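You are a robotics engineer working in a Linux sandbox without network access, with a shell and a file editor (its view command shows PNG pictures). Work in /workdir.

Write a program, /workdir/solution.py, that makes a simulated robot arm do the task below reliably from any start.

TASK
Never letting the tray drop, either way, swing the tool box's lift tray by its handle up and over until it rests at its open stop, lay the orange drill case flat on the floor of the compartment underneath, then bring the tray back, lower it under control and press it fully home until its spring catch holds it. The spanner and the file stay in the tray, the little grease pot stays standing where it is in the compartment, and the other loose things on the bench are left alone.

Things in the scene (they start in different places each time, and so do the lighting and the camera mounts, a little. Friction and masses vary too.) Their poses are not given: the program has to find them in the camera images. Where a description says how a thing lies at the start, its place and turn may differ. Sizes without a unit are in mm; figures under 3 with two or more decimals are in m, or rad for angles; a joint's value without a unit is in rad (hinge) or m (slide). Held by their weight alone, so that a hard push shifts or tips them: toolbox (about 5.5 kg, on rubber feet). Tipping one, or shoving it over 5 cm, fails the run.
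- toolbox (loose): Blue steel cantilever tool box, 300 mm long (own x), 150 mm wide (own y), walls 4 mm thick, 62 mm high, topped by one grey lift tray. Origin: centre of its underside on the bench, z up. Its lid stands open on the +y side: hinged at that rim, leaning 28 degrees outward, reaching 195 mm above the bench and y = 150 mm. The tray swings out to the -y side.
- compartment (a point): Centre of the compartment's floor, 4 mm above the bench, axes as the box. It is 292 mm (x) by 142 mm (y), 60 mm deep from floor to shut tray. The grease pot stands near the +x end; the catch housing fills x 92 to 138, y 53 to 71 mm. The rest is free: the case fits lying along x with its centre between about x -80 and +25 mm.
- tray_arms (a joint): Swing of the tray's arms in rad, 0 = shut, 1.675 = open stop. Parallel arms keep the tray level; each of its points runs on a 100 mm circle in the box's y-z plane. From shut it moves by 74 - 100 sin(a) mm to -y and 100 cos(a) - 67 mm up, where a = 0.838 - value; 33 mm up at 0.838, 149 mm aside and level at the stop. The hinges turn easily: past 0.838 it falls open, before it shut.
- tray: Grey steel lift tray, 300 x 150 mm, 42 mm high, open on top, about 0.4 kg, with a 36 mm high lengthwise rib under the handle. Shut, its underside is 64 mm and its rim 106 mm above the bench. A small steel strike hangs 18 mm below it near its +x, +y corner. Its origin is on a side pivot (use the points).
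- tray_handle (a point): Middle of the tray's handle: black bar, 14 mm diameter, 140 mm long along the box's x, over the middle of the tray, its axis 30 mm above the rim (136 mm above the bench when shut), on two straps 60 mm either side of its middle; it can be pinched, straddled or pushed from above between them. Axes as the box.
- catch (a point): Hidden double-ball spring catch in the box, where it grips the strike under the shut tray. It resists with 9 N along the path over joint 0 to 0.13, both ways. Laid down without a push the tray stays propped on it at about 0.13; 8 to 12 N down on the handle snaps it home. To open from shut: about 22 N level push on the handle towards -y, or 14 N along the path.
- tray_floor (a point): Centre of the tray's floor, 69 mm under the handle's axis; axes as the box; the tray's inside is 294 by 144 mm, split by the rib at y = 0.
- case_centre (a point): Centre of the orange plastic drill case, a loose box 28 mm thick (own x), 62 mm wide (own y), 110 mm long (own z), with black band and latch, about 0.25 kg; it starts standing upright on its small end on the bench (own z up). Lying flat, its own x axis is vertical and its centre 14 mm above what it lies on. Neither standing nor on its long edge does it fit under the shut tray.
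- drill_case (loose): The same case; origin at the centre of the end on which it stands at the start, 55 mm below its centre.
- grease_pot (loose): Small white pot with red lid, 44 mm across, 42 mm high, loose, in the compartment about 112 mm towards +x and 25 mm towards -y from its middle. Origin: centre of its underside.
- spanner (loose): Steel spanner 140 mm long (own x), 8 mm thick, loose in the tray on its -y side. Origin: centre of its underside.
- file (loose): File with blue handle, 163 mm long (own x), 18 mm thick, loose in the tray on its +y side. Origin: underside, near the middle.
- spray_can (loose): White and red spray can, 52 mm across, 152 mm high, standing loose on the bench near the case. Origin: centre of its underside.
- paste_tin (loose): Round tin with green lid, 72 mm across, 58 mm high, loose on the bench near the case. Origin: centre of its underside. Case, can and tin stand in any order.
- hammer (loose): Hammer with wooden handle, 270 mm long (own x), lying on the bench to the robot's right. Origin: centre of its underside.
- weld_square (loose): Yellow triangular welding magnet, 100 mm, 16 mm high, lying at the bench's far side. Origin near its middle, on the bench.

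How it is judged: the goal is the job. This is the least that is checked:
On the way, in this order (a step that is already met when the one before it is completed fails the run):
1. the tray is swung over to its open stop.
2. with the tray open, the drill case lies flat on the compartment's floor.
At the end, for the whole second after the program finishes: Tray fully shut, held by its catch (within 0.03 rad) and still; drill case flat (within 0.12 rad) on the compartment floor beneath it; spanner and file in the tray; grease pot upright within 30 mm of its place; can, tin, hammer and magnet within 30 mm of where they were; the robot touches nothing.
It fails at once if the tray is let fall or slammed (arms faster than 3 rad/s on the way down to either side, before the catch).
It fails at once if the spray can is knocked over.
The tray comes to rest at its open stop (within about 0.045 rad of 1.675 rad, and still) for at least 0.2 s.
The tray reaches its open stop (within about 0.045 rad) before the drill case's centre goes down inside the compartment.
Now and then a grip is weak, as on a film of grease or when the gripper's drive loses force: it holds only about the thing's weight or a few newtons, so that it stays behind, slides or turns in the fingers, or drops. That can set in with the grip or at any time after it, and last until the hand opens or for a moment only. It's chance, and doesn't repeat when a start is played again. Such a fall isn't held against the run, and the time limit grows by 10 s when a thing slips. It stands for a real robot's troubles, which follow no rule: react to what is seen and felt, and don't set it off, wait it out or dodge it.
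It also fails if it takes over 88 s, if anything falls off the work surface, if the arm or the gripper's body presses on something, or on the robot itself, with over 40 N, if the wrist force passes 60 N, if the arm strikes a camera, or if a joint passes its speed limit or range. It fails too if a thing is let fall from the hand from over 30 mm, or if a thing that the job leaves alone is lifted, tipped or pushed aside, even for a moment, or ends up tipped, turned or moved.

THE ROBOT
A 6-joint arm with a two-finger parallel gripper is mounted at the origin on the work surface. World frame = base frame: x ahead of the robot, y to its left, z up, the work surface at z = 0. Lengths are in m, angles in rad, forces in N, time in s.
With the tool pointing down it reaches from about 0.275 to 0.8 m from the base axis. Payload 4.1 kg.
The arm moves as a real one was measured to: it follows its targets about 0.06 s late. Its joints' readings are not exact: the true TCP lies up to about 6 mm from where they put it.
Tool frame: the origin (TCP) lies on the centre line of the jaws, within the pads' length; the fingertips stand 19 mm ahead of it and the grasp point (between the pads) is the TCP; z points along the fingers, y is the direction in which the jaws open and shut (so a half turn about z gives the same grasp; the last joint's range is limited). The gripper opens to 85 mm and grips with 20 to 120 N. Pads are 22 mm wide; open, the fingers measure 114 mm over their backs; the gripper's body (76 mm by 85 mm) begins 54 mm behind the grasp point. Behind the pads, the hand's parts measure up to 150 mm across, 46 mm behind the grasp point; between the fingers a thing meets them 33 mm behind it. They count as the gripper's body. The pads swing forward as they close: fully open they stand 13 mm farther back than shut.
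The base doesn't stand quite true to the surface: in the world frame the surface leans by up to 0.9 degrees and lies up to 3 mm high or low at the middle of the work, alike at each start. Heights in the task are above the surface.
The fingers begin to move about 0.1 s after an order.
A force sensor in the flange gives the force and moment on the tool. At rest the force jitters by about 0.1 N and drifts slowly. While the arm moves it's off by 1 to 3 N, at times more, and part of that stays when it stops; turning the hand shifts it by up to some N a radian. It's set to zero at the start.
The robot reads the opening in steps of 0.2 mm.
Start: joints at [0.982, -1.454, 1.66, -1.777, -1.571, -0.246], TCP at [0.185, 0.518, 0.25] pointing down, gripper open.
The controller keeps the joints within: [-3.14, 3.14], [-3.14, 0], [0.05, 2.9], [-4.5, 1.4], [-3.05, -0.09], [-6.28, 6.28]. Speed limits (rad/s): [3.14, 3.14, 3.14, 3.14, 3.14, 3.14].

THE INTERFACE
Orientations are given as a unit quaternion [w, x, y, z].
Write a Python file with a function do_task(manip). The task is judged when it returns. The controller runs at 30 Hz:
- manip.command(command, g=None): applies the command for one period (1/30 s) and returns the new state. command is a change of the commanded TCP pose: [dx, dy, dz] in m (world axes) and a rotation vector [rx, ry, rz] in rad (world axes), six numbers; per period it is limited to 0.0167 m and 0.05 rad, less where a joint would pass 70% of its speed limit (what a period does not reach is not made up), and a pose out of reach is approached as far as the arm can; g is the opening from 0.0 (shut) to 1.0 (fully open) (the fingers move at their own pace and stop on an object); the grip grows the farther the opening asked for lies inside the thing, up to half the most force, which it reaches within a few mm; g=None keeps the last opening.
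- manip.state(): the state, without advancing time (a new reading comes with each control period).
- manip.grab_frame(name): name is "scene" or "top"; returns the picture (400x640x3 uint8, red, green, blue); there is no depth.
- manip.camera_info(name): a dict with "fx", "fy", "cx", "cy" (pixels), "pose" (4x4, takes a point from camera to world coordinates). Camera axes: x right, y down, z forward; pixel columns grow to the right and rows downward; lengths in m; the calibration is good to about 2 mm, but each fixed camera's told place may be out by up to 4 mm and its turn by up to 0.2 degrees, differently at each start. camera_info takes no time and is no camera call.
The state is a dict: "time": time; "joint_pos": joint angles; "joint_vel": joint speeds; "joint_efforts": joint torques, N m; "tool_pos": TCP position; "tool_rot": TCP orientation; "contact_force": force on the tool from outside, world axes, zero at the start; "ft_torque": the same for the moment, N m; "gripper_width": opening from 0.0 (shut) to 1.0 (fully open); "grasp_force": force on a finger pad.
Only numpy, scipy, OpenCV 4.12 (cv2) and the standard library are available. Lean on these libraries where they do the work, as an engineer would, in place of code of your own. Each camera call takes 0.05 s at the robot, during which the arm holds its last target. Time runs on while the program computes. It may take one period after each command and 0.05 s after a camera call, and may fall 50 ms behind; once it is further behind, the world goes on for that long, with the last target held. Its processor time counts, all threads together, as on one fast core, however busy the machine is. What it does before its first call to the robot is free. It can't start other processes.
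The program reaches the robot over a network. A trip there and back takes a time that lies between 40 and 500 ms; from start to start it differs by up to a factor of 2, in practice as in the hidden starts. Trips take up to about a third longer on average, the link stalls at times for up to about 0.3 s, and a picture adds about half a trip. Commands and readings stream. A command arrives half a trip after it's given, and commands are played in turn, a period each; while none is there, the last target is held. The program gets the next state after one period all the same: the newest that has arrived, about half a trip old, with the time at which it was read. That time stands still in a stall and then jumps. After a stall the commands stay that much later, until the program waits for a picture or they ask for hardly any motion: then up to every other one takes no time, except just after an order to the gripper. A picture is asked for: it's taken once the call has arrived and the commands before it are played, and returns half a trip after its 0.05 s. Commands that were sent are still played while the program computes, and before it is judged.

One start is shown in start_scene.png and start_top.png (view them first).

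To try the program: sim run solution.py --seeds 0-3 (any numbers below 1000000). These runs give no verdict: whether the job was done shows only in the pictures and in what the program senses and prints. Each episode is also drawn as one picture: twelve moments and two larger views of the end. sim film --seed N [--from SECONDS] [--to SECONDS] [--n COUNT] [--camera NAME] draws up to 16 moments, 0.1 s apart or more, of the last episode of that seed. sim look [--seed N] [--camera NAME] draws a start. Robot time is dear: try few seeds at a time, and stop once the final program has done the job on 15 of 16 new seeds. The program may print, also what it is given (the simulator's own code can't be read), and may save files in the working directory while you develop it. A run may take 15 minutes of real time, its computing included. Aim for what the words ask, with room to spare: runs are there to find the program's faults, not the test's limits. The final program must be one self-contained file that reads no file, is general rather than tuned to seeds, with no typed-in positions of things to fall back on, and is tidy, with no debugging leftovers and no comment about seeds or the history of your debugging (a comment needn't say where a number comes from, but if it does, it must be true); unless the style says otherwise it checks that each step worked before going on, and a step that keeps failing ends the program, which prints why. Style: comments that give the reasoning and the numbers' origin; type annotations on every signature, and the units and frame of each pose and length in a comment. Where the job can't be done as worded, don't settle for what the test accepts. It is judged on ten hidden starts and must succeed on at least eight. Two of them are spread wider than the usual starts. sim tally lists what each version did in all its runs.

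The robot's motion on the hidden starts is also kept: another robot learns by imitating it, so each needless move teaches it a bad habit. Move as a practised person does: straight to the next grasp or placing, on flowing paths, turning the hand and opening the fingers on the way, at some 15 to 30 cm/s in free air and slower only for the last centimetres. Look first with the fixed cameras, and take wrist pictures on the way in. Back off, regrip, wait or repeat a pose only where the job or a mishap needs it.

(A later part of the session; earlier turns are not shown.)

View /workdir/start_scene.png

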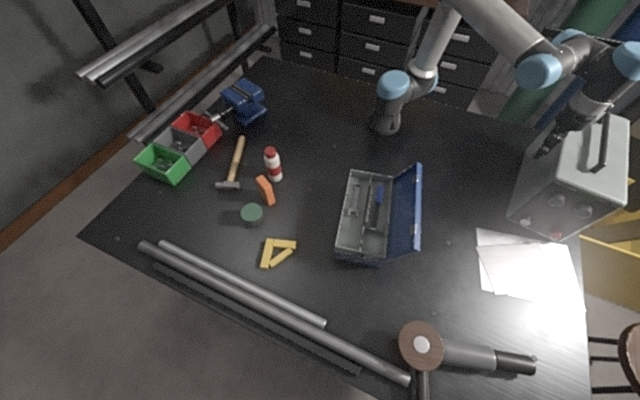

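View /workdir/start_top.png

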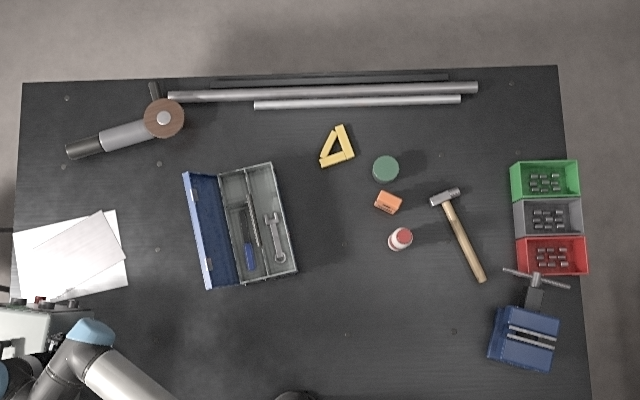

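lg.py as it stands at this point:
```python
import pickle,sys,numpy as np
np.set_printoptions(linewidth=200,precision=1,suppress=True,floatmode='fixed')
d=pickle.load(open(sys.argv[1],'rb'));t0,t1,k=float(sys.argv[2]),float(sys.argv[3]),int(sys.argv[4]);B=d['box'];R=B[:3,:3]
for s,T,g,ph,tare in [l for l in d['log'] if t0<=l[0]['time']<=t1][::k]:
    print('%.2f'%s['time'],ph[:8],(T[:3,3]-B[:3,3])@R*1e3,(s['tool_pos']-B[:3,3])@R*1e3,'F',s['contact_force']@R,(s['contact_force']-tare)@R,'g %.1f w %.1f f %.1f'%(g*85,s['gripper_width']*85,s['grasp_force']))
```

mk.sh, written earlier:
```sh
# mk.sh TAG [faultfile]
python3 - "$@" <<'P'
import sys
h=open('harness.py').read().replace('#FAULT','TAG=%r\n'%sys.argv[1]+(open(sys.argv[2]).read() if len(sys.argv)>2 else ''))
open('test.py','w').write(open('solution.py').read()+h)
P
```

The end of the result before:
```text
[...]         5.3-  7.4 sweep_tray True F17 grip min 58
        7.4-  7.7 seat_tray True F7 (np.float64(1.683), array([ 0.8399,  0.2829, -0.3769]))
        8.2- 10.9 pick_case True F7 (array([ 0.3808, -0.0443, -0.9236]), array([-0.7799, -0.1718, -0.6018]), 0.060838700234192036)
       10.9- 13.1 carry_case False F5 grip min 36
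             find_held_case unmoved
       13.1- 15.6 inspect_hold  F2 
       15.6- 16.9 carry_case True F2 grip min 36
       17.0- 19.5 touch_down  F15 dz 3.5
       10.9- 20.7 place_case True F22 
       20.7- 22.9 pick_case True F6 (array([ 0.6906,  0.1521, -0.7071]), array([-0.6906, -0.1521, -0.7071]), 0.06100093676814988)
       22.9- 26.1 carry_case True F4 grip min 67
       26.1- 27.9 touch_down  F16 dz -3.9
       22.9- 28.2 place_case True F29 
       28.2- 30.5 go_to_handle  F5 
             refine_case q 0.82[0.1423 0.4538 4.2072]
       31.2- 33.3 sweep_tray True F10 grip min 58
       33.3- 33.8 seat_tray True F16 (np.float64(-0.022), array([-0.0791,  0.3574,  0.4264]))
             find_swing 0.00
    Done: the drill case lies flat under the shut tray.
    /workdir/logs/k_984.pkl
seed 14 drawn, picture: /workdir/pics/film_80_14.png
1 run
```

```bash
cd /workdir && cat > f7.py <<'E'
_ffc=find_fallen_case;_k=[0];_pc=Job.pick_case
def find_fallen_case(v):
    _k[0]+=1;q,c=_ffc(v);print('   true q',q);return (min(q,.5) if _k[0]==1 else q),c
def _no(self,t):
    if _k[0]:return _pc(self,t)
    self.robot.follow(t.approach);return False
Job.pick_case=_no
E
sh mk.sh k f7.py; sim run test.py --seeds 13
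```

```text
seed 13: ran (31.82 s, 0.88 s of it while the program computed)
  peaks (forces smoothed over 0.04 s; joint_speed as a share of its limit): {'wrist_N': 23.45, 'joint_speed': 0.55}
  printed:
        0.0-  0.5 survey  F0 (array([0.5607, 0.1211]), array([ 0.6088, -0.2763,  0.0559]))
        0.5-  3.6 go_to_handle  F3 
        4.5-  4.5 correct_scene  F0 1.3469201593515203
        3.6-  4.6 centre_on_handle  F8 
        4.9-  7.0 sweep_tray True F17 grip min 58
        7.0-  7.4 seat_tray True F8 (np.float64(1.682), array([ 1.3278, -0.0197, -0.4613]))
        7.8- 10.0 pick_case False F4 (array([ 0.6972,  0.1186, -0.707 ]), array([-0.6999,  0.1007, -0.7071]), 0.08192944964871195)
       true q 0.5666666666666667
             find_fallen_case q 0.50
       true q 0.85
             find_fallen_case q 0.85
       11.1- 14.9 locate_case  F5 [ 0.9873 -0.1586 -0.0002  0.6094  0.1586  0.9873 -0.     -0.2747  0.0002 -0.      1.      0.0569]
    The drill case is not yet flat in the compartment; grasping it again.
       14.9- 18.0 pick_case True F12 (array([ 0.6983,  0.1122, -0.707 ]), array([-0.6999,  0.1007, -0.7071]), 0.0606764637002342)
       18.0- 21.9 carry_case True F5 grip min 68
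       21.9- 23.3 touch_down  F13 dz 2.4
       18.0- 23.6 place_case True F23 
       23.6- 25.9 go_to_handle  F3 
             refine_case q 0.77[-2.0948  0.4929  6.8853]
       26.5- 28.6 sweep_tray True F11 grip min 58
       28.6- 28.9 seat_tray True F19 (np.float64(-0.022), array([0.262 , 0.0478, 0.5464]))
             find_swing 0.00
    Done: the drill case lies flat under the shut tray.
    /workdir/logs/k_443.pkl
seed 13 drawn, picture: /workdir/pics/film_81_13.png
1 run
```

```bash
cd /workdir && sim run solution.py --seeds 600-607
```

```text
seed 600: ran (25.65 s, 0.21 s of it while the program computed)
  peaks (forces smoothed over 0.04 s; joint_speed as a share of its limit): {'wrist_N': 21.36, 'joint_speed': 0.45}
  printed:
    Done: the drill case lies flat under the shut tray.
seed 601: ran (23.97 s, 0.25 s of it while the program computed)
  peaks (forces smoothed over 0.04 s; joint_speed as a share of its limit): {'wrist_N': 21.25, 'joint_speed': 0.43}
  printed:
    Done: the drill case lies flat under the shut tray.
seed 602: ran (25.53 s, 0.31 s of it while the program computed)
  peaks (forces smoothed over 0.04 s; joint_speed as a share of its limit): {'wrist_N': 24.93, 'joint_speed': 0.46}
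  printed:
    Done: the drill case lies flat under the shut tray.
seed 603: ran (23.92 s, 0.24 s of it while the program computed)
  peaks (forces smoothed over 0.04 s; joint_speed as a share of its limit): {'wrist_N': 26.5, 'joint_speed': 0.6}
  printed:
    Done: the drill case lies flat under the shut tray.
seed 604: ran (25.46 s, 0.31 s of it while the program computed)
  peaks (forces smoothed over 0.04 s; joint_speed as a share of its limit): {'wrist_N': 24.83, 'joint_speed': 0.52}
  printed:
    Done: the drill case lies flat under the shut tray.
seed 605: ran (26.35 s, 0.21 s of it while the program computed)
  peaks (forces smoothed over 0.04 s; joint_speed as a share of its limit): {'wrist_N': 24.42, 'joint_speed': 0.46}
  printed:
    Done: the drill case lies flat under the shut tray.
seed 606: ran (24.94 s, 0.24 s of it while the program computed)
  peaks (forces smoothed over 0.04 s; joint_speed as a share of its limit): {'wrist_N': 26.37, 'joint_speed': 0.44}
  printed:
    Done: the drill case lies flat under the shut tray.
seed 607: ran (25.76 s, 0.23 s of it while the program computed)
  peaks (forces smoothed over 0.04 s; joint_speed as a share of its limit): {'wrist_N': 28.97, 'joint_speed': 0.53}
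  printed:
    Done: the drill case lies flat under the shut tray.
seed 600 drawn, picture: /workdir/pics/film_89_600.png
seed 601 drawn, picture: /workdir/pics/film_89_601.png
seed 602 drawn, picture: /workdir/pics/film_89_602.png
seed 603 drawn, picture: /workdir/pics/film_89_603.png
seed 604 drawn, picture: /workdir/pics/film_89_604.png
seed 605 drawn, picture: /workdir/pics/film_89_605.png
seed 606 drawn, picture: /workdir/pics/film_89_606.png
seed 607 drawn, picture: /workdir/pics/film_89_607.png
8 run
```

```bash
cd /workdir && sim run solution.py --seeds 608-615; sim tally | tail -5; python3 - <<'E'
import cv2,glob,numpy as np
for name,seeds in (('m1',range(600,608)),('m2',range(608,616))):
    rows=[]
    for s in seeds:
        f=glob.glob(f'pics/film_*_{s}.png')
        if not f: print('none',s);continue
        im=cv2.imread(f[-1])
        t=lambda k:im[(k//4)*225:(k//4+1)*225,(k%4)*300:(k%4+1)*300][35:195,50:270]
        r=np.hstack([cv2.resize(t(k),(275,200),interpolation=cv2.INTER_CUBIC) for k in (0,4,8,9)]+[cv2.resize(im[675+70:675+390,700:1140],(275,200),interpolation=cv2.INTER_AREA)])
        cv2.putText(r,str(s),(3,15),0,.5,(0,255,255));rows.append(r)
    cv2.imwrite(name+'.png',np.vstack(rows))
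E
```

```text
seed 608: ran (25.63 s, 0.23 s of it while the program computed)
  peaks (forces smoothed over 0.04 s; joint_speed as a share of its limit): {'wrist_N': 23.77, 'joint_speed': 0.46}
  printed:
    Done: the drill case lies flat under the shut tray.
seed 609: ran (44.09 s, 1.07 s of it while the program computed)
  peaks (forces smoothed over 0.04 s; joint_speed as a share of its limit): {'wrist_N': 24.3, 'joint_speed': 0.43}
  printed:
    The grip weakened as the drill case was lifted; putting it back for a fresh grip.
    Done: the drill case lies flat under the shut tray.
seed 610: ran (24.64 s, 0.23 s of it while the program computed)
  peaks (forces smoothed over 0.04 s; joint_speed as a share of its limit): {'wrist_N': 26.57, 'joint_speed': 0.6}
  printed:
    Done: the drill case lies flat under the shut tray.
seed 611: ran (23.63 s, 0.21 s of it while the program computed)
  peaks (forces smoothed over 0.04 s; joint_speed as a share of its limit): {'wrist_N': 26.29, 'joint_speed': 0.57}
  printed:
    Done: the drill case lies flat under the shut tray.
seed 612: ran (23.98 s, 0.22 s of it while the program computed)
  peaks (forces smoothed over 0.04 s; joint_speed as a share of its limit): {'wrist_N': 24.61, 'joint_speed': 0.58}
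  printed:
    Done: the drill case lies flat under the shut tray.
seed 613: ran (24.16 s, 0.17 s of it while the program computed)
  peaks (forces smoothed over 0.04 s; joint_speed as a share of its limit): {'wrist_N': 21.69, 'joint_speed': 0.59}
  printed:
    Done: the drill case lies flat under the shut tray.
seed 614: ran (23.88 s, 0.17 s of it while the program computed)
  peaks (forces smoothed over 0.04 s; joint_speed as a share of its limit): {'wrist_N': 20.74, 'joint_speed': 0.56}
  printed:
    Done: the drill case lies flat under the shut tray.
seed 615: ran (35.19 s, 0.19 s of it while the program computed)
  peaks (forces smoothed over 0.04 s; joint_speed as a share of its limit): {'wrist_N': 25.34, 'joint_speed': 0.42}
  printed:
    Done: the drill case lies flat under the shut tray.
seed 608 drawn, picture: /workdir/pics/film_97_608.png
seed 609 drawn, picture: /workdir/pics/film_97_609.png
seed 610 drawn, picture: /workdir/pics/film_97_610.png
seed 611 drawn, picture: /workdir/pics/film_97_611.png
seed 612 drawn, picture: /workdir/pics/film_97_612.png
seed 613 drawn, picture: /workdir/pics/film_97_613.png
seed 614 drawn, picture: /workdir/pics/film_97_614.png
seed 615 drawn, picture: /workdir/pics/film_97_615.png
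8 run
version 13, solution.py: 8 runs, on seeds 500-507; peak wrist force 27 N, highest fall 0 mm, largest shift of a thing to be left alone 0 mm
version 14, test.py: 3 runs, on seeds 13,504,506; peak wrist force 27 N, highest fall 0 mm, largest shift of a thing to be left alone 0 mm
version 15, test.py: 1 runs, on seeds 14; peak wrist force 22 N, highest fall 61 mm, largest shift of a thing to be left alone 0 mm
version 16, test.py: 1 runs, on seeds 13; peak wrist force 23 N, highest fall 0 mm, largest shift of a thing to be left alone 0 mm
version 17, solution.py as it stands: 16 runs, on seeds 600-615; peak wrist force 29 N, highest fall 0 mm, largest shift of a thing to be left alone 0 mm
```

View /workdir/m1.png

View /workdir/m2.png

```bash
cd /workdir && sim film --seed 14 --from 15 --to 28.5 --n 16; sim film --seed 609 --from 3 --to 26 --n 16; python3 lg.py logs/k_984.pkl 10.5 28.5 6
```

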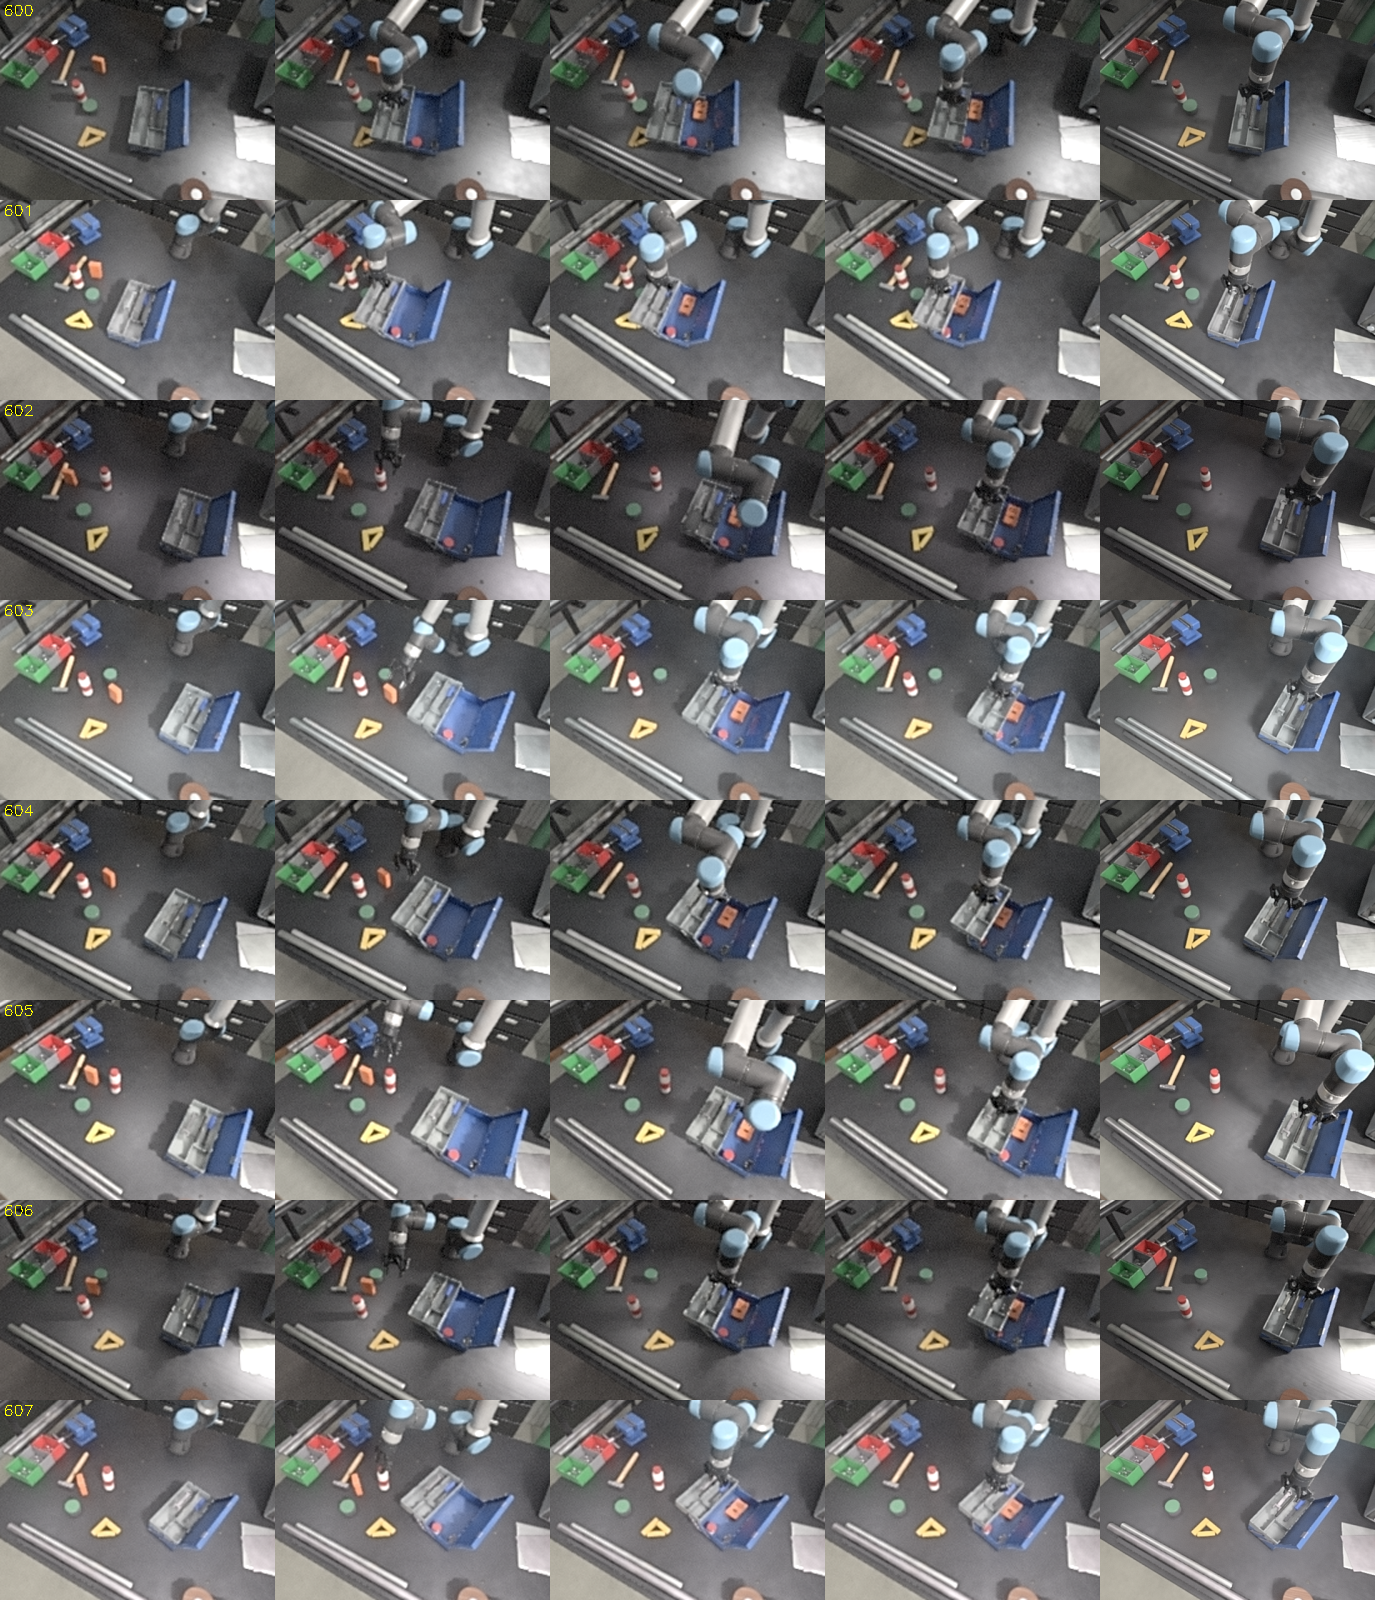

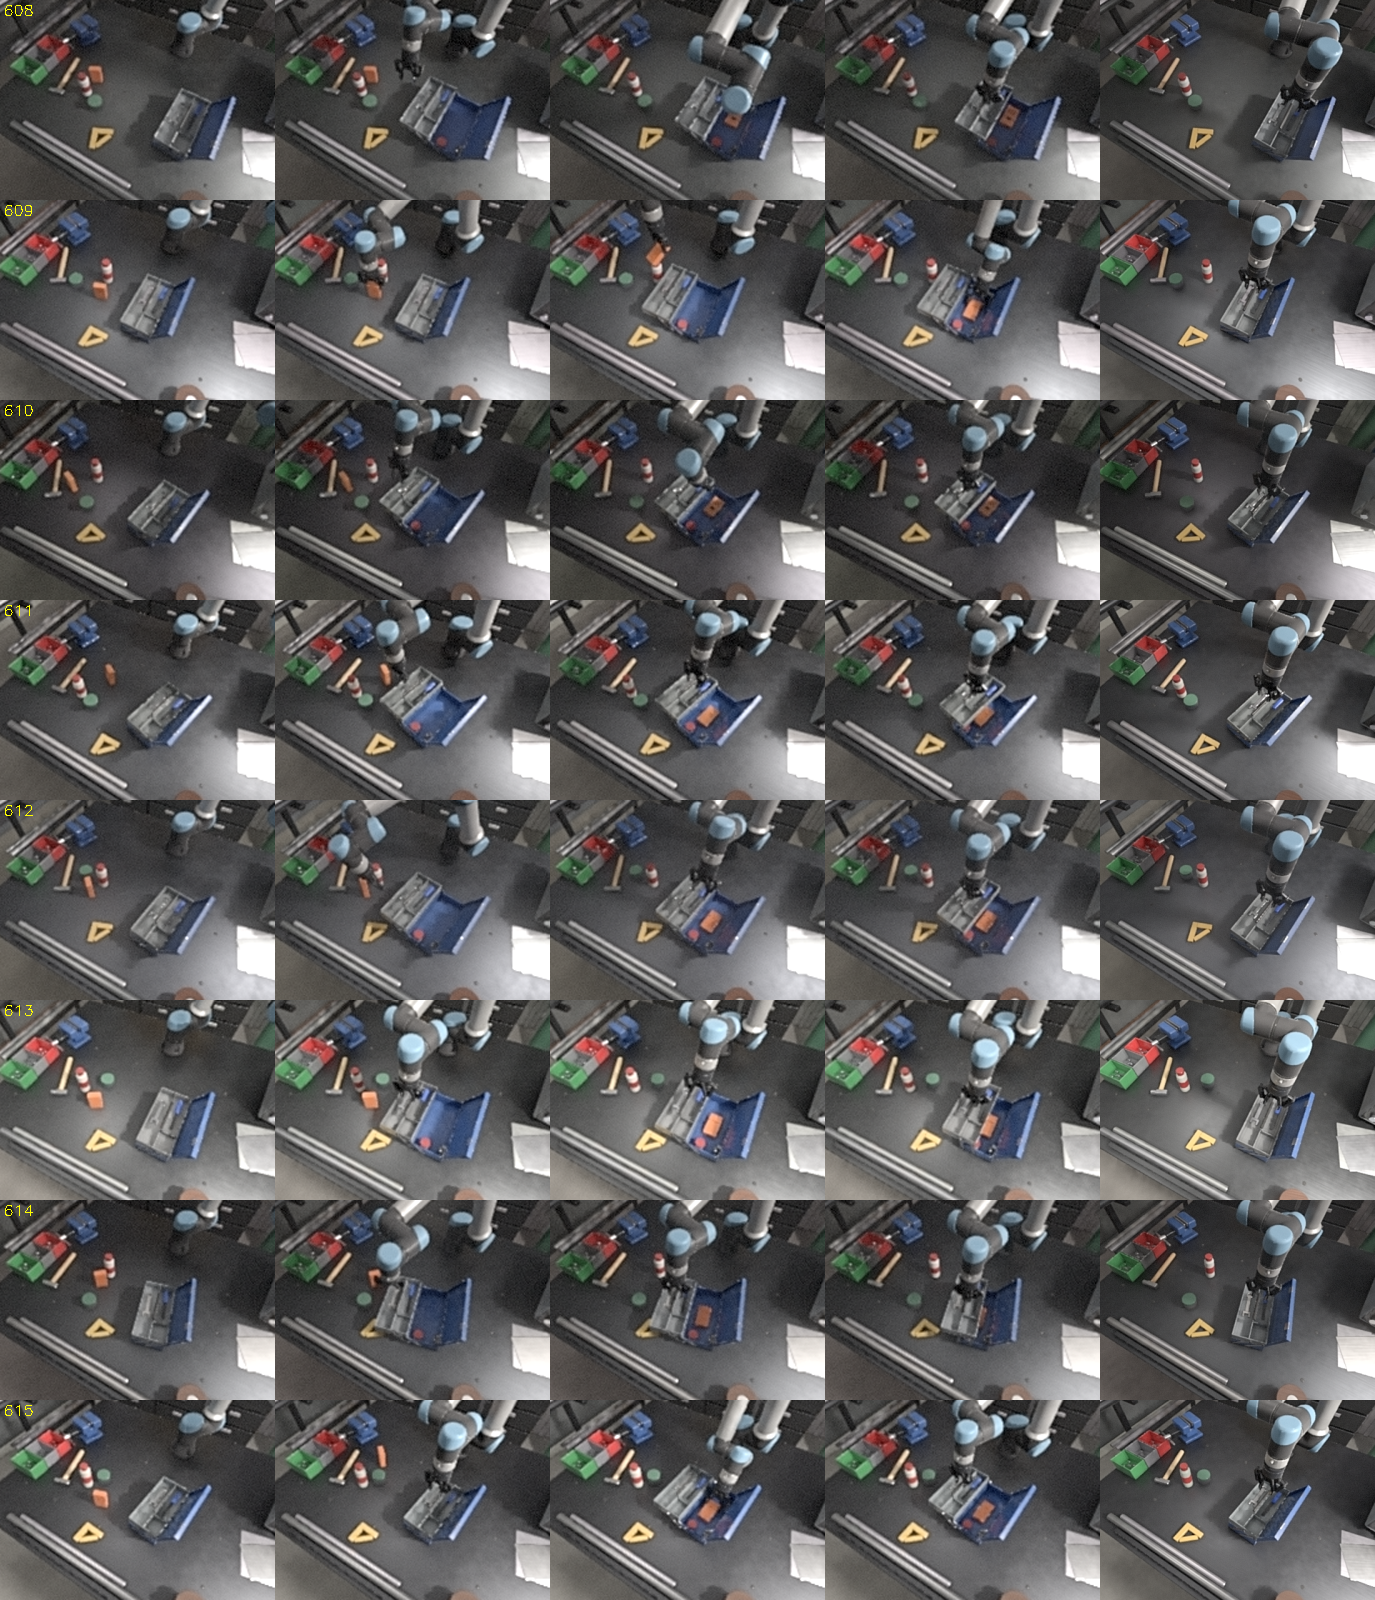

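```text
picture: /workdir/pics/part_2_14.png
picture: /workdir/pics/part_3_609.png
10.54 pick_cas [-227.9 -187.8   84.8] [-228.0 -187.8   84.9] F [0.1 0.5 0.1] [ 0.3 -0.2  0.6] g 54.0 w 81.9 f 0.0
10.73 pick_cas [-227.9 -187.8   84.8] [-228.0 -187.8   84.8] F [ 0.2  0.5 -0.1] [ 0.3 -0.3  0.4] g 54.0 w 77.5 f 0.0
10.94 carry_ca [-227.9 -187.8   84.8] [-227.8 -188.1   85.1] F [0.7 0.2 4.0] [ 0.8 -0.4  4.1] g 54.0 w 60.8 f 66.9
11.13 carry_ca [-227.9 -187.8   91.1] [-227.8 -188.1   85.1] F [0.6 0.1 3.9] [ 0.5 -0.3  2.6] g 54.0 w 60.8 f 66.9
11.34 carry_ca [-227.9 -187.8  123.9] [-228.2 -187.5   88.5] F [ 0.4  0.4 -4.0] [ 0.1  0.0 -4.5] g 54.0 w 60.8 f 66.4
11.51 carry_ca [-227.9 -187.8  177.2] [-228.2 -187.4  109.5] F [-0.7  0.8 -4.3] [-0.9  0.3 -3.1] g 54.0 w 61.3 f 36.2
11.72 carry_ca [-223.3 -183.4  226.0] [-228.1 -187.7  163.6] F [ 0.1  0.3 -3.7] [-0.2 -0.4 -1.5] g 54.0 w 61.3 f 36.3
11.91 carry_ca [-199.8 -160.8  248.0] [-226.2 -186.1  212.0] F [-0.6  0.8 -3.2] [-0.8  0.1 -0.6] g 54.0 w 61.3 f 36.3
12.13 carry_ca [-162.3 -124.9  250.0] [-206.1 -166.9  245.9] F [-1.5 -0.1 -2.8] [-1.2 -0.5 -0.4] g 54.0 w 61.3 f 36.3
12.32 carry_ca [-123.4  -87.6  250.0] [-171.6 -133.8  250.0] F [ 0.1  0.6 -3.1] [ 0.4  0.1 -0.6] g 54.0 w 61.3 f 36.3
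12.54 carry_ca [-84.5 -50.3 250.0] [-129.4  -93.3  249.9] F [-0.0 -0.9 -3.2] [ 0.2 -1.2 -0.5] g 54.0 w 61.3 f 36.3
12.72 carry_ca [-49.8 -17.1 245.7] [-95.3 -60.7 249.9] F [ 0.1  0.7 -3.4] [ 0.2  0.4 -0.9] g 54.0 w 61.3 f 36.4
12.93 carry_ca [-33.6  -1.5 222.6] [-55.4 -22.7 247.2] F [-0.4  1.6 -2.5] [-0.6  1.0  0.1] g 54.0 w 61.3 f 36.4
13.13 inspect_ [-32.0  -0.0 197.8] [-34.8  -3.0 228.0] F [ 0.9  1.6 -2.1] [0.7 1.0 0.4] g 54.0 w 61.3 f 36.4
13.34 inspect_ [-32.0  -0.0 197.7] [-32.1   0.1 198.5] F [-0.8  0.1 -4.3] [-0.9 -0.8 -1.6] g 54.0 w 61.3 f 36.4
13.54 inspect_ [-32.0  -0.0 197.0] [-31.9  -0.0 197.0] F [-0.4  0.6 -2.4] [-0.2 -0.2  0.4] g 54.0 w 61.3 f 36.4
13.73 inspect_ [-32.0  -0.0 195.8] [-31.8  -0.1 196.3] F [-0.6  0.3 -2.8] [-0.4 -0.3  0.1] g 54.0 w 61.3 f 36.4
13.92 inspect_ [-32.0  -0.0 194.7] [-31.9  -0.0 195.7] F [ 0.1  0.4 -2.9] [ 0.4 -0.0 -0.0] g 54.0 w 61.3 f 36.3
14.13 inspect_ [-32.0  -0.0 193.5] [-32.0   0.0 194.6] F [ 0.0  0.7 -3.3] [ 0.2  0.2 -0.5] g 54.0 w 61.3 f 36.3
14.34 inspect_ [-32.0  -0.0 192.3] [-32.0   0.0 193.3] F [-0.3  1.0 -3.5] [-0.3  0.4 -0.6] g 54.0 w 61.3 f 36.3
14.54 inspect_ [-32.0  -0.0 191.2] [-32.1   0.0 192.1] F [-1.1 -0.3 -3.7] [-0.9 -1.0 -0.7] g 54.0 w 61.3 f 36.3
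14.73 inspect_ [-32.0  -0.0 190.3] [-32.1   0.0 190.9] F [-0.4  0.2 -3.5] [-0.1 -0.2 -0.5] g 54.0 w 61.3 f 36.3
14.94 inspect_ [-32.0  -0.0 190.0] [-32.4   0.1 189.6] F [-0.5  0.6 -2.8] [-0.3  0.1  0.3] g 54.0 w 61.3 f 36.3
15.76 carry_ca [-31.6   0.0 190.0] [-32.2   0.1 189.6] F [ 0.5  0.7 -3.2] [ 0.6  0.2 -0.1] g 54.0 w 61.3 f 36.3
15.96 carry_ca [-25.2  -0.0 188.8] [-30.7   0.1 189.3] F [-0.7  0.7 -3.5] [-0.6  0.2 -0.4] g 54.0 w 61.3 f 36.3
16.07 carry_ca [-15.0   0.0 174.2] [-26.6   0.0 188.6] F [-1.0  0.6 -2.8] [-0.7  0.0  0.4] g 54.0 w 61.3 f 36.3
16.34 carry_ca [-12.0  -0.0 144.6] [-19.8   0.1 183.8] F [ 0.2  0.3 -3.6] [ 0.6 -0.2 -0.4] g 54.0 w 61.3 f 36.3
16.54 carry_ca [-12.0   0.0 122.6] [-13.4  -0.1 167.1] F [ 0.7  1.6 -2.0] [0.9 1.2 0.9] g 54.0 w 61.3 f 36.3
16.76 carry_ca [-12.0   0.0 112.8] [-12.2   0.1 135.0] F [ 0.2  0.4 -3.4] [-0.0 -0.3 -0.4] g 54.0 w 61.3 f 36.3
16.93 carry_ca [-12.0   0.0 111.0] [-12.3   0.1 119.0] F [ 0.5  0.3 -3.0] [ 0.4 -0.3  0.0] g 54.0 w 61.3 f 36.3
17.15 touch_do [-12.0   0.0 110.5] [-12.3   0.1 111.2] F [ 0.3  0.5 -3.2] [ 0.1 -0.0 -0.2] g 61.0 w 61.3 f 36.3
17.36 touch_do [-12.0   0.0 108.6] [-12.2   0.0 110.5] F [ 0.4  0.8 -2.8] [0.2 0.2 0.3] g 61.0 w 61.3 f 36.3
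17.55 touch_do [-12.0   0.0 107.7] [-12.3   0.1 108.2] F [ 0.3  0.6 -3.3] [ 0.2  0.1 -0.2] g 61.0 w 61.3 f 36.3
17.75 touch_do [-12.0   0.0 105.7] [-12.2   0.0 107.0] F [-0.0  1.1 -3.1] [-0.2  0.5 -0.1] g 61.0 w 61.3 f 36.3
17.95 touch_do [-12.0   0.0 103.5] [-12.2   0.1 105.1] F [-0.1  0.5 -3.0] [-0.2 -0.1  0.1] g 61.0 w 61.3 f 36.3
18.14 touch_do [-12.0   0.0 101.4] [-12.3   0.1 103.0] F [ 0.4  0.2 -3.2] [ 0.3 -0.3 -0.1] g 61.0 w 61.3 f 36.3
18.33 touch_do [-12.0   0.0  99.5] [-12.2   0.1 100.9] F [-0.0  0.4 -3.6] [-0.2 -0.1 -0.6] g 61.0 w 61.3 f 36.3
18.55 touch_do [-12.0   0.0  97.6] [-12.2   0.1  98.9] F [ 0.4  0.5 -3.4] [ 0.3 -0.0 -0.3] g 61.0 w 61.3 f 36.3
18.76 touch_do [-12.0   0.0  95.9] [-12.2   0.1  96.9] F [ 0.3  0.6 -2.9] [0.2 0.0 0.1] g 61.0 w 61.3 f 36.3
18.95 touch_do [-12.0   0.0  93.8] [-12.2   0.1  95.1] F [ 0.3  0.5 -2.9] [ 0.2 -0.1  0.1] g 61.0 w 61.3 f 36.3
19.14 touch_do [-12.0   0.0  91.6] [-12.2   0.1  93.2] F [ 0.1  0.5 -3.0] [-0.0 -0.0  0.0] g 61.0 w 61.3 f 36.3
19.34 touch_do [-12.0   0.0  89.7] [-12.3   0.1  91.1] F [ 0.2  0.6 -3.3] [ 0.0  0.1 -0.3] g 61.0 w 61.3 f 36.3
19.55 place_ca [-11.9  -0.1  90.5] [-11.4  -0.2  90.4] F [-3.7  1.7 16.8] [-3.9  1.2 19.8] g 68.0 w 61.3 f 37.7
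19.76 place_ca [-11.9  -0.1  90.5] [-11.8  -0.1  90.7] F [0.6 0.4 0.4] [ 0.4 -0.1  3.5] g 68.0 w 61.3 f 35.8
19.96 place_ca [-11.9  -0.1  90.5] [-11.8  -0.1  90.7] F [0.2 0.3 1.1] [ 0.1 -0.3  4.1] g 68.0 w 61.3 f 35.8
20.16 place_ca [-11.9  -0.1  90.5] [-11.8  -0.1  90.7] F [0.1 0.6 0.9] [-0.0  0.0  3.9] g 68.0 w 61.3 f 35.8
20.31 place_ca [-11.9  -0.1  90.5] [-11.8  -0.1  90.7] F [0.3 0.3 1.0] [ 0.1 -0.2  4.0] g 68.0 w 61.3 f 35.8
20.54 place_ca [-11.9  -0.1  90.5] [-11.8  -0.1  90.7] F [0.2 0.4 1.1] [ 0.0 -0.1  4.2] g 68.0 w 61.3 f 35.8
20.74 pick_cas [-11.9  -0.1  90.5] [-11.8  -0.1  90.7] F [0.1 0.5 0.9] [-0.4  0.0 -0.2] g 68.0 w 61.3 f 35.8
20.94 pick_cas [-11.9  -0.1  95.5] [-11.8  -0.1  90.7] F [ 0.6  0.1 -0.4] [ 0.2 -0.4 -1.4] g 68.0 w 61.3 f 35.8
21.14 pick_cas [-11.9  -0.1 128.4] [-12.3   0.1  98.4] F [-0.2  1.0 -4.8] [-0.6  0.4 -4.1] g 68.0 w 61.3 f 35.4
21.36 pick_cas [-16.9  -0.1 169.2] [-12.3  -0.0 139.1] F [ 0.5  0.7 -4.0] [ 0.3  0.1 -2.0] g 69.8 w 61.3 f 35.5
21.55 pick_cas [-39.2  -0.0 166.5] [-19.3  -0.2 172.4] F [1.6 0.4 0.6] [ 1.0 -0.1  2.9] g 76.0 w 62.6 f 0.0
21.75 pick_cas [-52.3  -0.0 137.7] [-43.2  -0.1 162.5] F [0.6 1.7 0.7] [-0.3  1.1  1.9] g 81.1 w 74.5 f 0.0
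21.95 pick_cas [-33.4  -0.0 108.5] [-50.4  -0.1 131.8] F [-0.9  0.4 -0.2] [-1.3 -0.2  0.7] g 82.0 w 80.3 f 0.0
22.15 pick_cas [-18.1   0.0  93.1] [-30.0  -0.1 104.4] F [ 0.8  0.4 -0.9] [ 0.5 -0.2 -0.1] g 82.0 w 81.9 f 0.0
22.36 pick_cas [-12.6   0.0  87.6] [-16.4  -0.0  91.1] F [ 0.4 -0.2  0.4] [-0.0 -0.7  1.0] g 82.0 w 81.9 f 0.2
22.55 pick_cas [-12.0   0.0  87.0] [-12.3  -0.1  87.2] F [0.6 0.2 0.1] [ 0.2 -0.2  0.4] g 54.0 w 81.9 f 0.2
22.75 pick_cas [-12.0   0.0  87.0] [-12.0  -0.1  87.0] F [ 1.0 -2.1  1.5] [ 0.7 -2.5  1.9] g 54.0 w 80.6 f 0.6
22.95 carry_ca [-12.0   0.0  87.0] [-11.9  -0.1  87.3] F [0.6 0.5 2.3] [0.2 0.1 2.6] g 54.0 w 61.0 f 67.4
23.14 carry_ca [-12.0   0.0  90.4] [-11.9  -0.1  87.2] F [1.0 0.2 1.3] [ 0.5 -0.2  0.8] g 54.0 w 61.0 f 67.5
23.33 carry_ca [-12.0   0.0 111.1] [-12.3   0.0  91.1] F [ 0.0  0.5 -4.3] [-0.5  0.0 -3.7] g 54.0 w 60.8 f 67.3
23.54 carry_ca [-12.0   0.0 136.7] [-12.3   0.0 113.9] F [ 0.6  0.5 -3.3] [ 0.3  0.1 -1.4] g 54.0 w 60.8 f 67.1
23.73 carry_ca [-12.3  -0.0 152.1] [-12.1  -0.1 137.9] F [ 0.2 -0.5 -3.6] [-0.2 -0.9 -1.1] g 54.0 w 60.8 f 67.0
23.93 carry_ca [-14.3   0.0 159.2] [-12.5   0.0 152.9] F [ 0.4  0.7 -3.0] [-0.0  0.2 -0.4] g 54.0 w 60.8 f 67.0
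24.16 carry_ca [-17.7   0.0 160.0] [-15.0   0.0 159.5] F [-0.6  0.4 -4.4] [-1.1 -0.1 -1.6] g 54.0 w 60.8 f 67.0
24.35 carry_ca [-21.3  -0.0 160.0] [-18.4   0.0 159.8] F [-0.5  0.2 -2.8] [-0.8 -0.4  0.1] g 54.0 w 60.8 f 67.0
24.55 carry_ca [-24.9  -0.0 160.0] [-21.9   0.1 159.8] F [-0.3  1.1 -2.4] [-0.5  0.4  0.5] g 54.0 w 60.8 f 67.0
24.75 carry_ca [-28.4  -0.0 159.7] [-25.5   0.0 159.8] F [-0.1  1.2 -3.1] [-0.1  0.6 -0.1] g 54.0 w 60.8 f 67.0
24.94 carry_ca [-31.1   0.0 151.0] [-28.8   0.0 159.1] F [ 0.9  0.7 -2.4] [0.9 0.0 0.4] g 54.0 w 60.8 f 67.0
25.13 carry_ca [-32.0  -0.0 123.7] [-31.0  -0.0 148.6] F [-0.1 -0.0 -2.5] [-0.3 -0.8  0.1] g 54.0 w 60.8 f 67.1
25.36 carry_ca [-32.0   0.0  89.0] [-31.9   0.0 115.7] F [-0.4 -0.5 -3.6] [-0.5 -1.2 -1.0] g 54.0 w 60.8 f 67.1
25.54 carry_ca [-32.0   0.0  61.3] [-32.2   0.1  85.3] F [-0.5  0.6 -7.3] [-0.3  0.2 -4.2] g 54.0 w 60.8 f 67.1
25.76 carry_ca [-32.0   0.0  45.1] [-32.0   0.0  63.7] F [-1.3  0.5 -2.9] [-0.9 -0.0  0.0] g 54.0 w 60.8 f 67.1
25.95 carry_ca [-32.0   0.0  38.0] [-32.1   0.0  46.7] F [-0.4  0.8 -2.9] [ 0.1  0.2 -0.1] g 54.0 w 60.8 f 67.1
26.16 touch_do [-32.0   0.0  37.0] [-32.1   0.0  38.1] F [-0.6  0.7 -2.4] [-0.0  0.1  0.5] g 54.0 w 60.8 f 67.1
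26.34 touch_do [-32.0   0.0  34.8] [-32.0   0.0  36.6] F [-0.2  0.6 -2.0] [ 0.3 -0.1  0.8] g 54.0 w 60.8 f 67.1
26.56 touch_do [-32.0   0.0  32.9] [-32.0   0.0  34.1] F [-0.5  0.4 -2.3] [ 0.1 -0.2  0.5] g 54.0 w 60.8 f 67.1
26.76 touch_do [-32.0   0.0  30.9] [-32.0   0.0  32.0] F [-0.6  0.5 -2.5] [-0.0 -0.1  0.3] g 54.0 w 60.8 f 67.1
26.96 touch_do [-32.0   0.0  28.8] [-32.0   0.0  29.9] F [-1.2  0.6 -2.8] [-0.6  0.0  0.0] g 54.0 w 60.8 f 67.1
27.14 touch_do [-32.0   0.0  26.9] [-32.0   0.0  28.2] F [-0.8  0.5 -2.4] [-0.2 -0.1  0.5] g 54.0 w 60.8 f 67.1
27.36 touch_do [-32.0   0.0  24.9] [-32.0  -0.0  26.2] F [ 0.1  0.2 -2.7] [ 0.7 -0.4  0.2] g 54.0 w 60.8 f 67.1
27.55 touch_do [-32.0   0.0  22.9] [-32.0   0.0  24.3] F [-0.1  0.8 -2.3] [0.5 0.2 0.5] g 54.0 w 60.8 f 67.1
27.73 touch_do [-32.0   0.0  20.9] [-32.0   0.0  22.6] F [-0.7  0.6 -2.3] [-0.1 -0.1  0.5] g 54.0 w 60.8 f 67.1
27.95 place_ca [-32.0   0.0  21.2] [-32.0   0.0  21.0] F [-0.5  1.5 17.7] [ 0.1  0.9 20.5] g 68.0 w 61.0 f 68.7
28.16 place_ca [-32.0   0.0  21.2] [-32.0  -0.0  21.3] F [-0.8  0.6  0.4] [-0.2  0.0  3.2] g 68.0 w 63.3 f 0.0
28.35 go_to_ha [-32.0   0.0  22.6] [-32.0  -0.0  21.2] F [-0.7  0.6  0.8] [ 0.2 -0.1  0.1] g 68.0 w 68.0 f 0.0
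```

View /workdir/pics/part_3_609.png

```bash
cd /workdir && grep -n -i -E "seed|debug|open\(|pickle|TODO" solution.py; awk 'length>120' solution.py | wc -l; python3 - <<'E'
import ast
t=ast.parse(open('solution.py').read())
print([f.name for f in ast.walk(t) if isinstance(f,ast.FunctionDef) and (f.returns is None or any(a.annotation is None and a.arg!='self' for a in f.args.args))])
E
sim tally | tail -1
```

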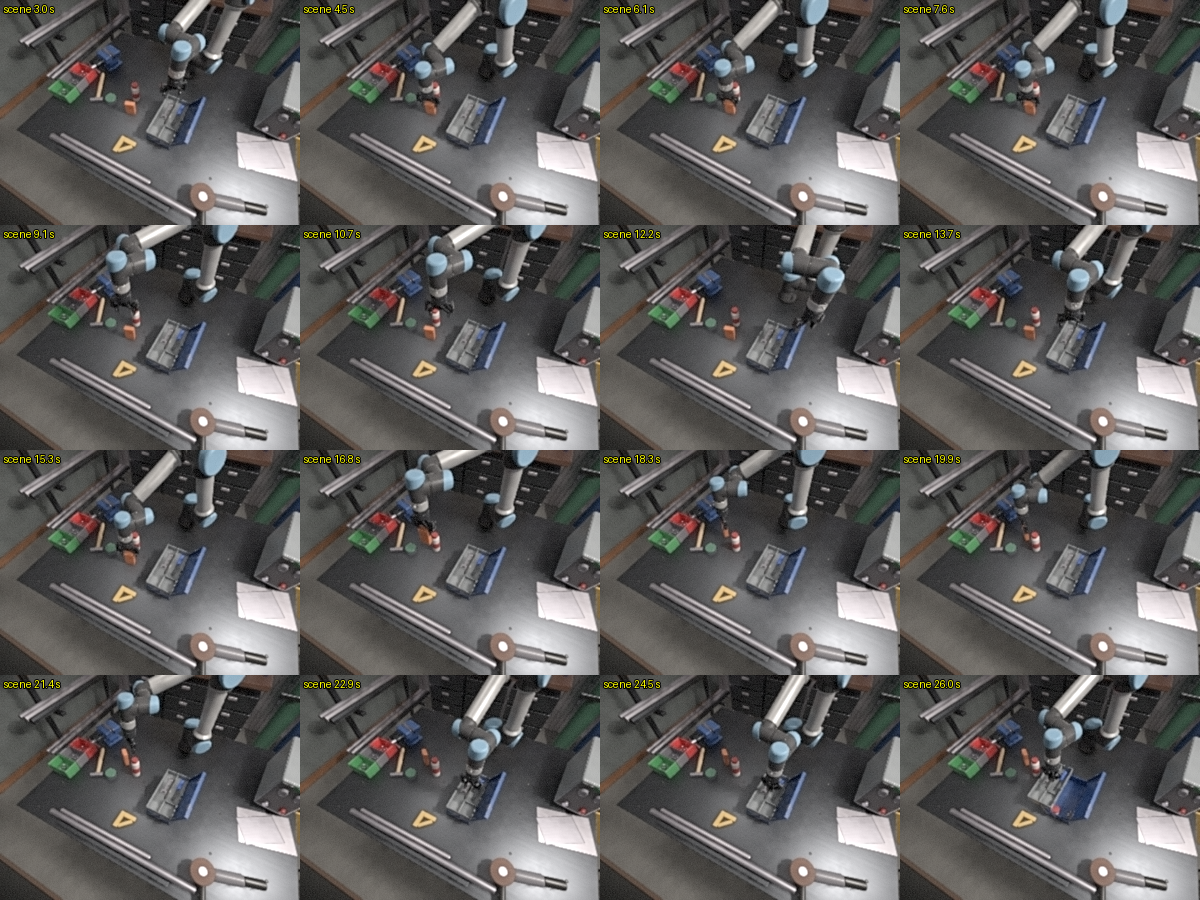

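```text
0
[]
version 17, solution.py as it stands: 16 runs, on seeds 600-615; peak wrist force 29 N, highest fall 0 mm, largest shift of a thing to be left alone 0 mm
```

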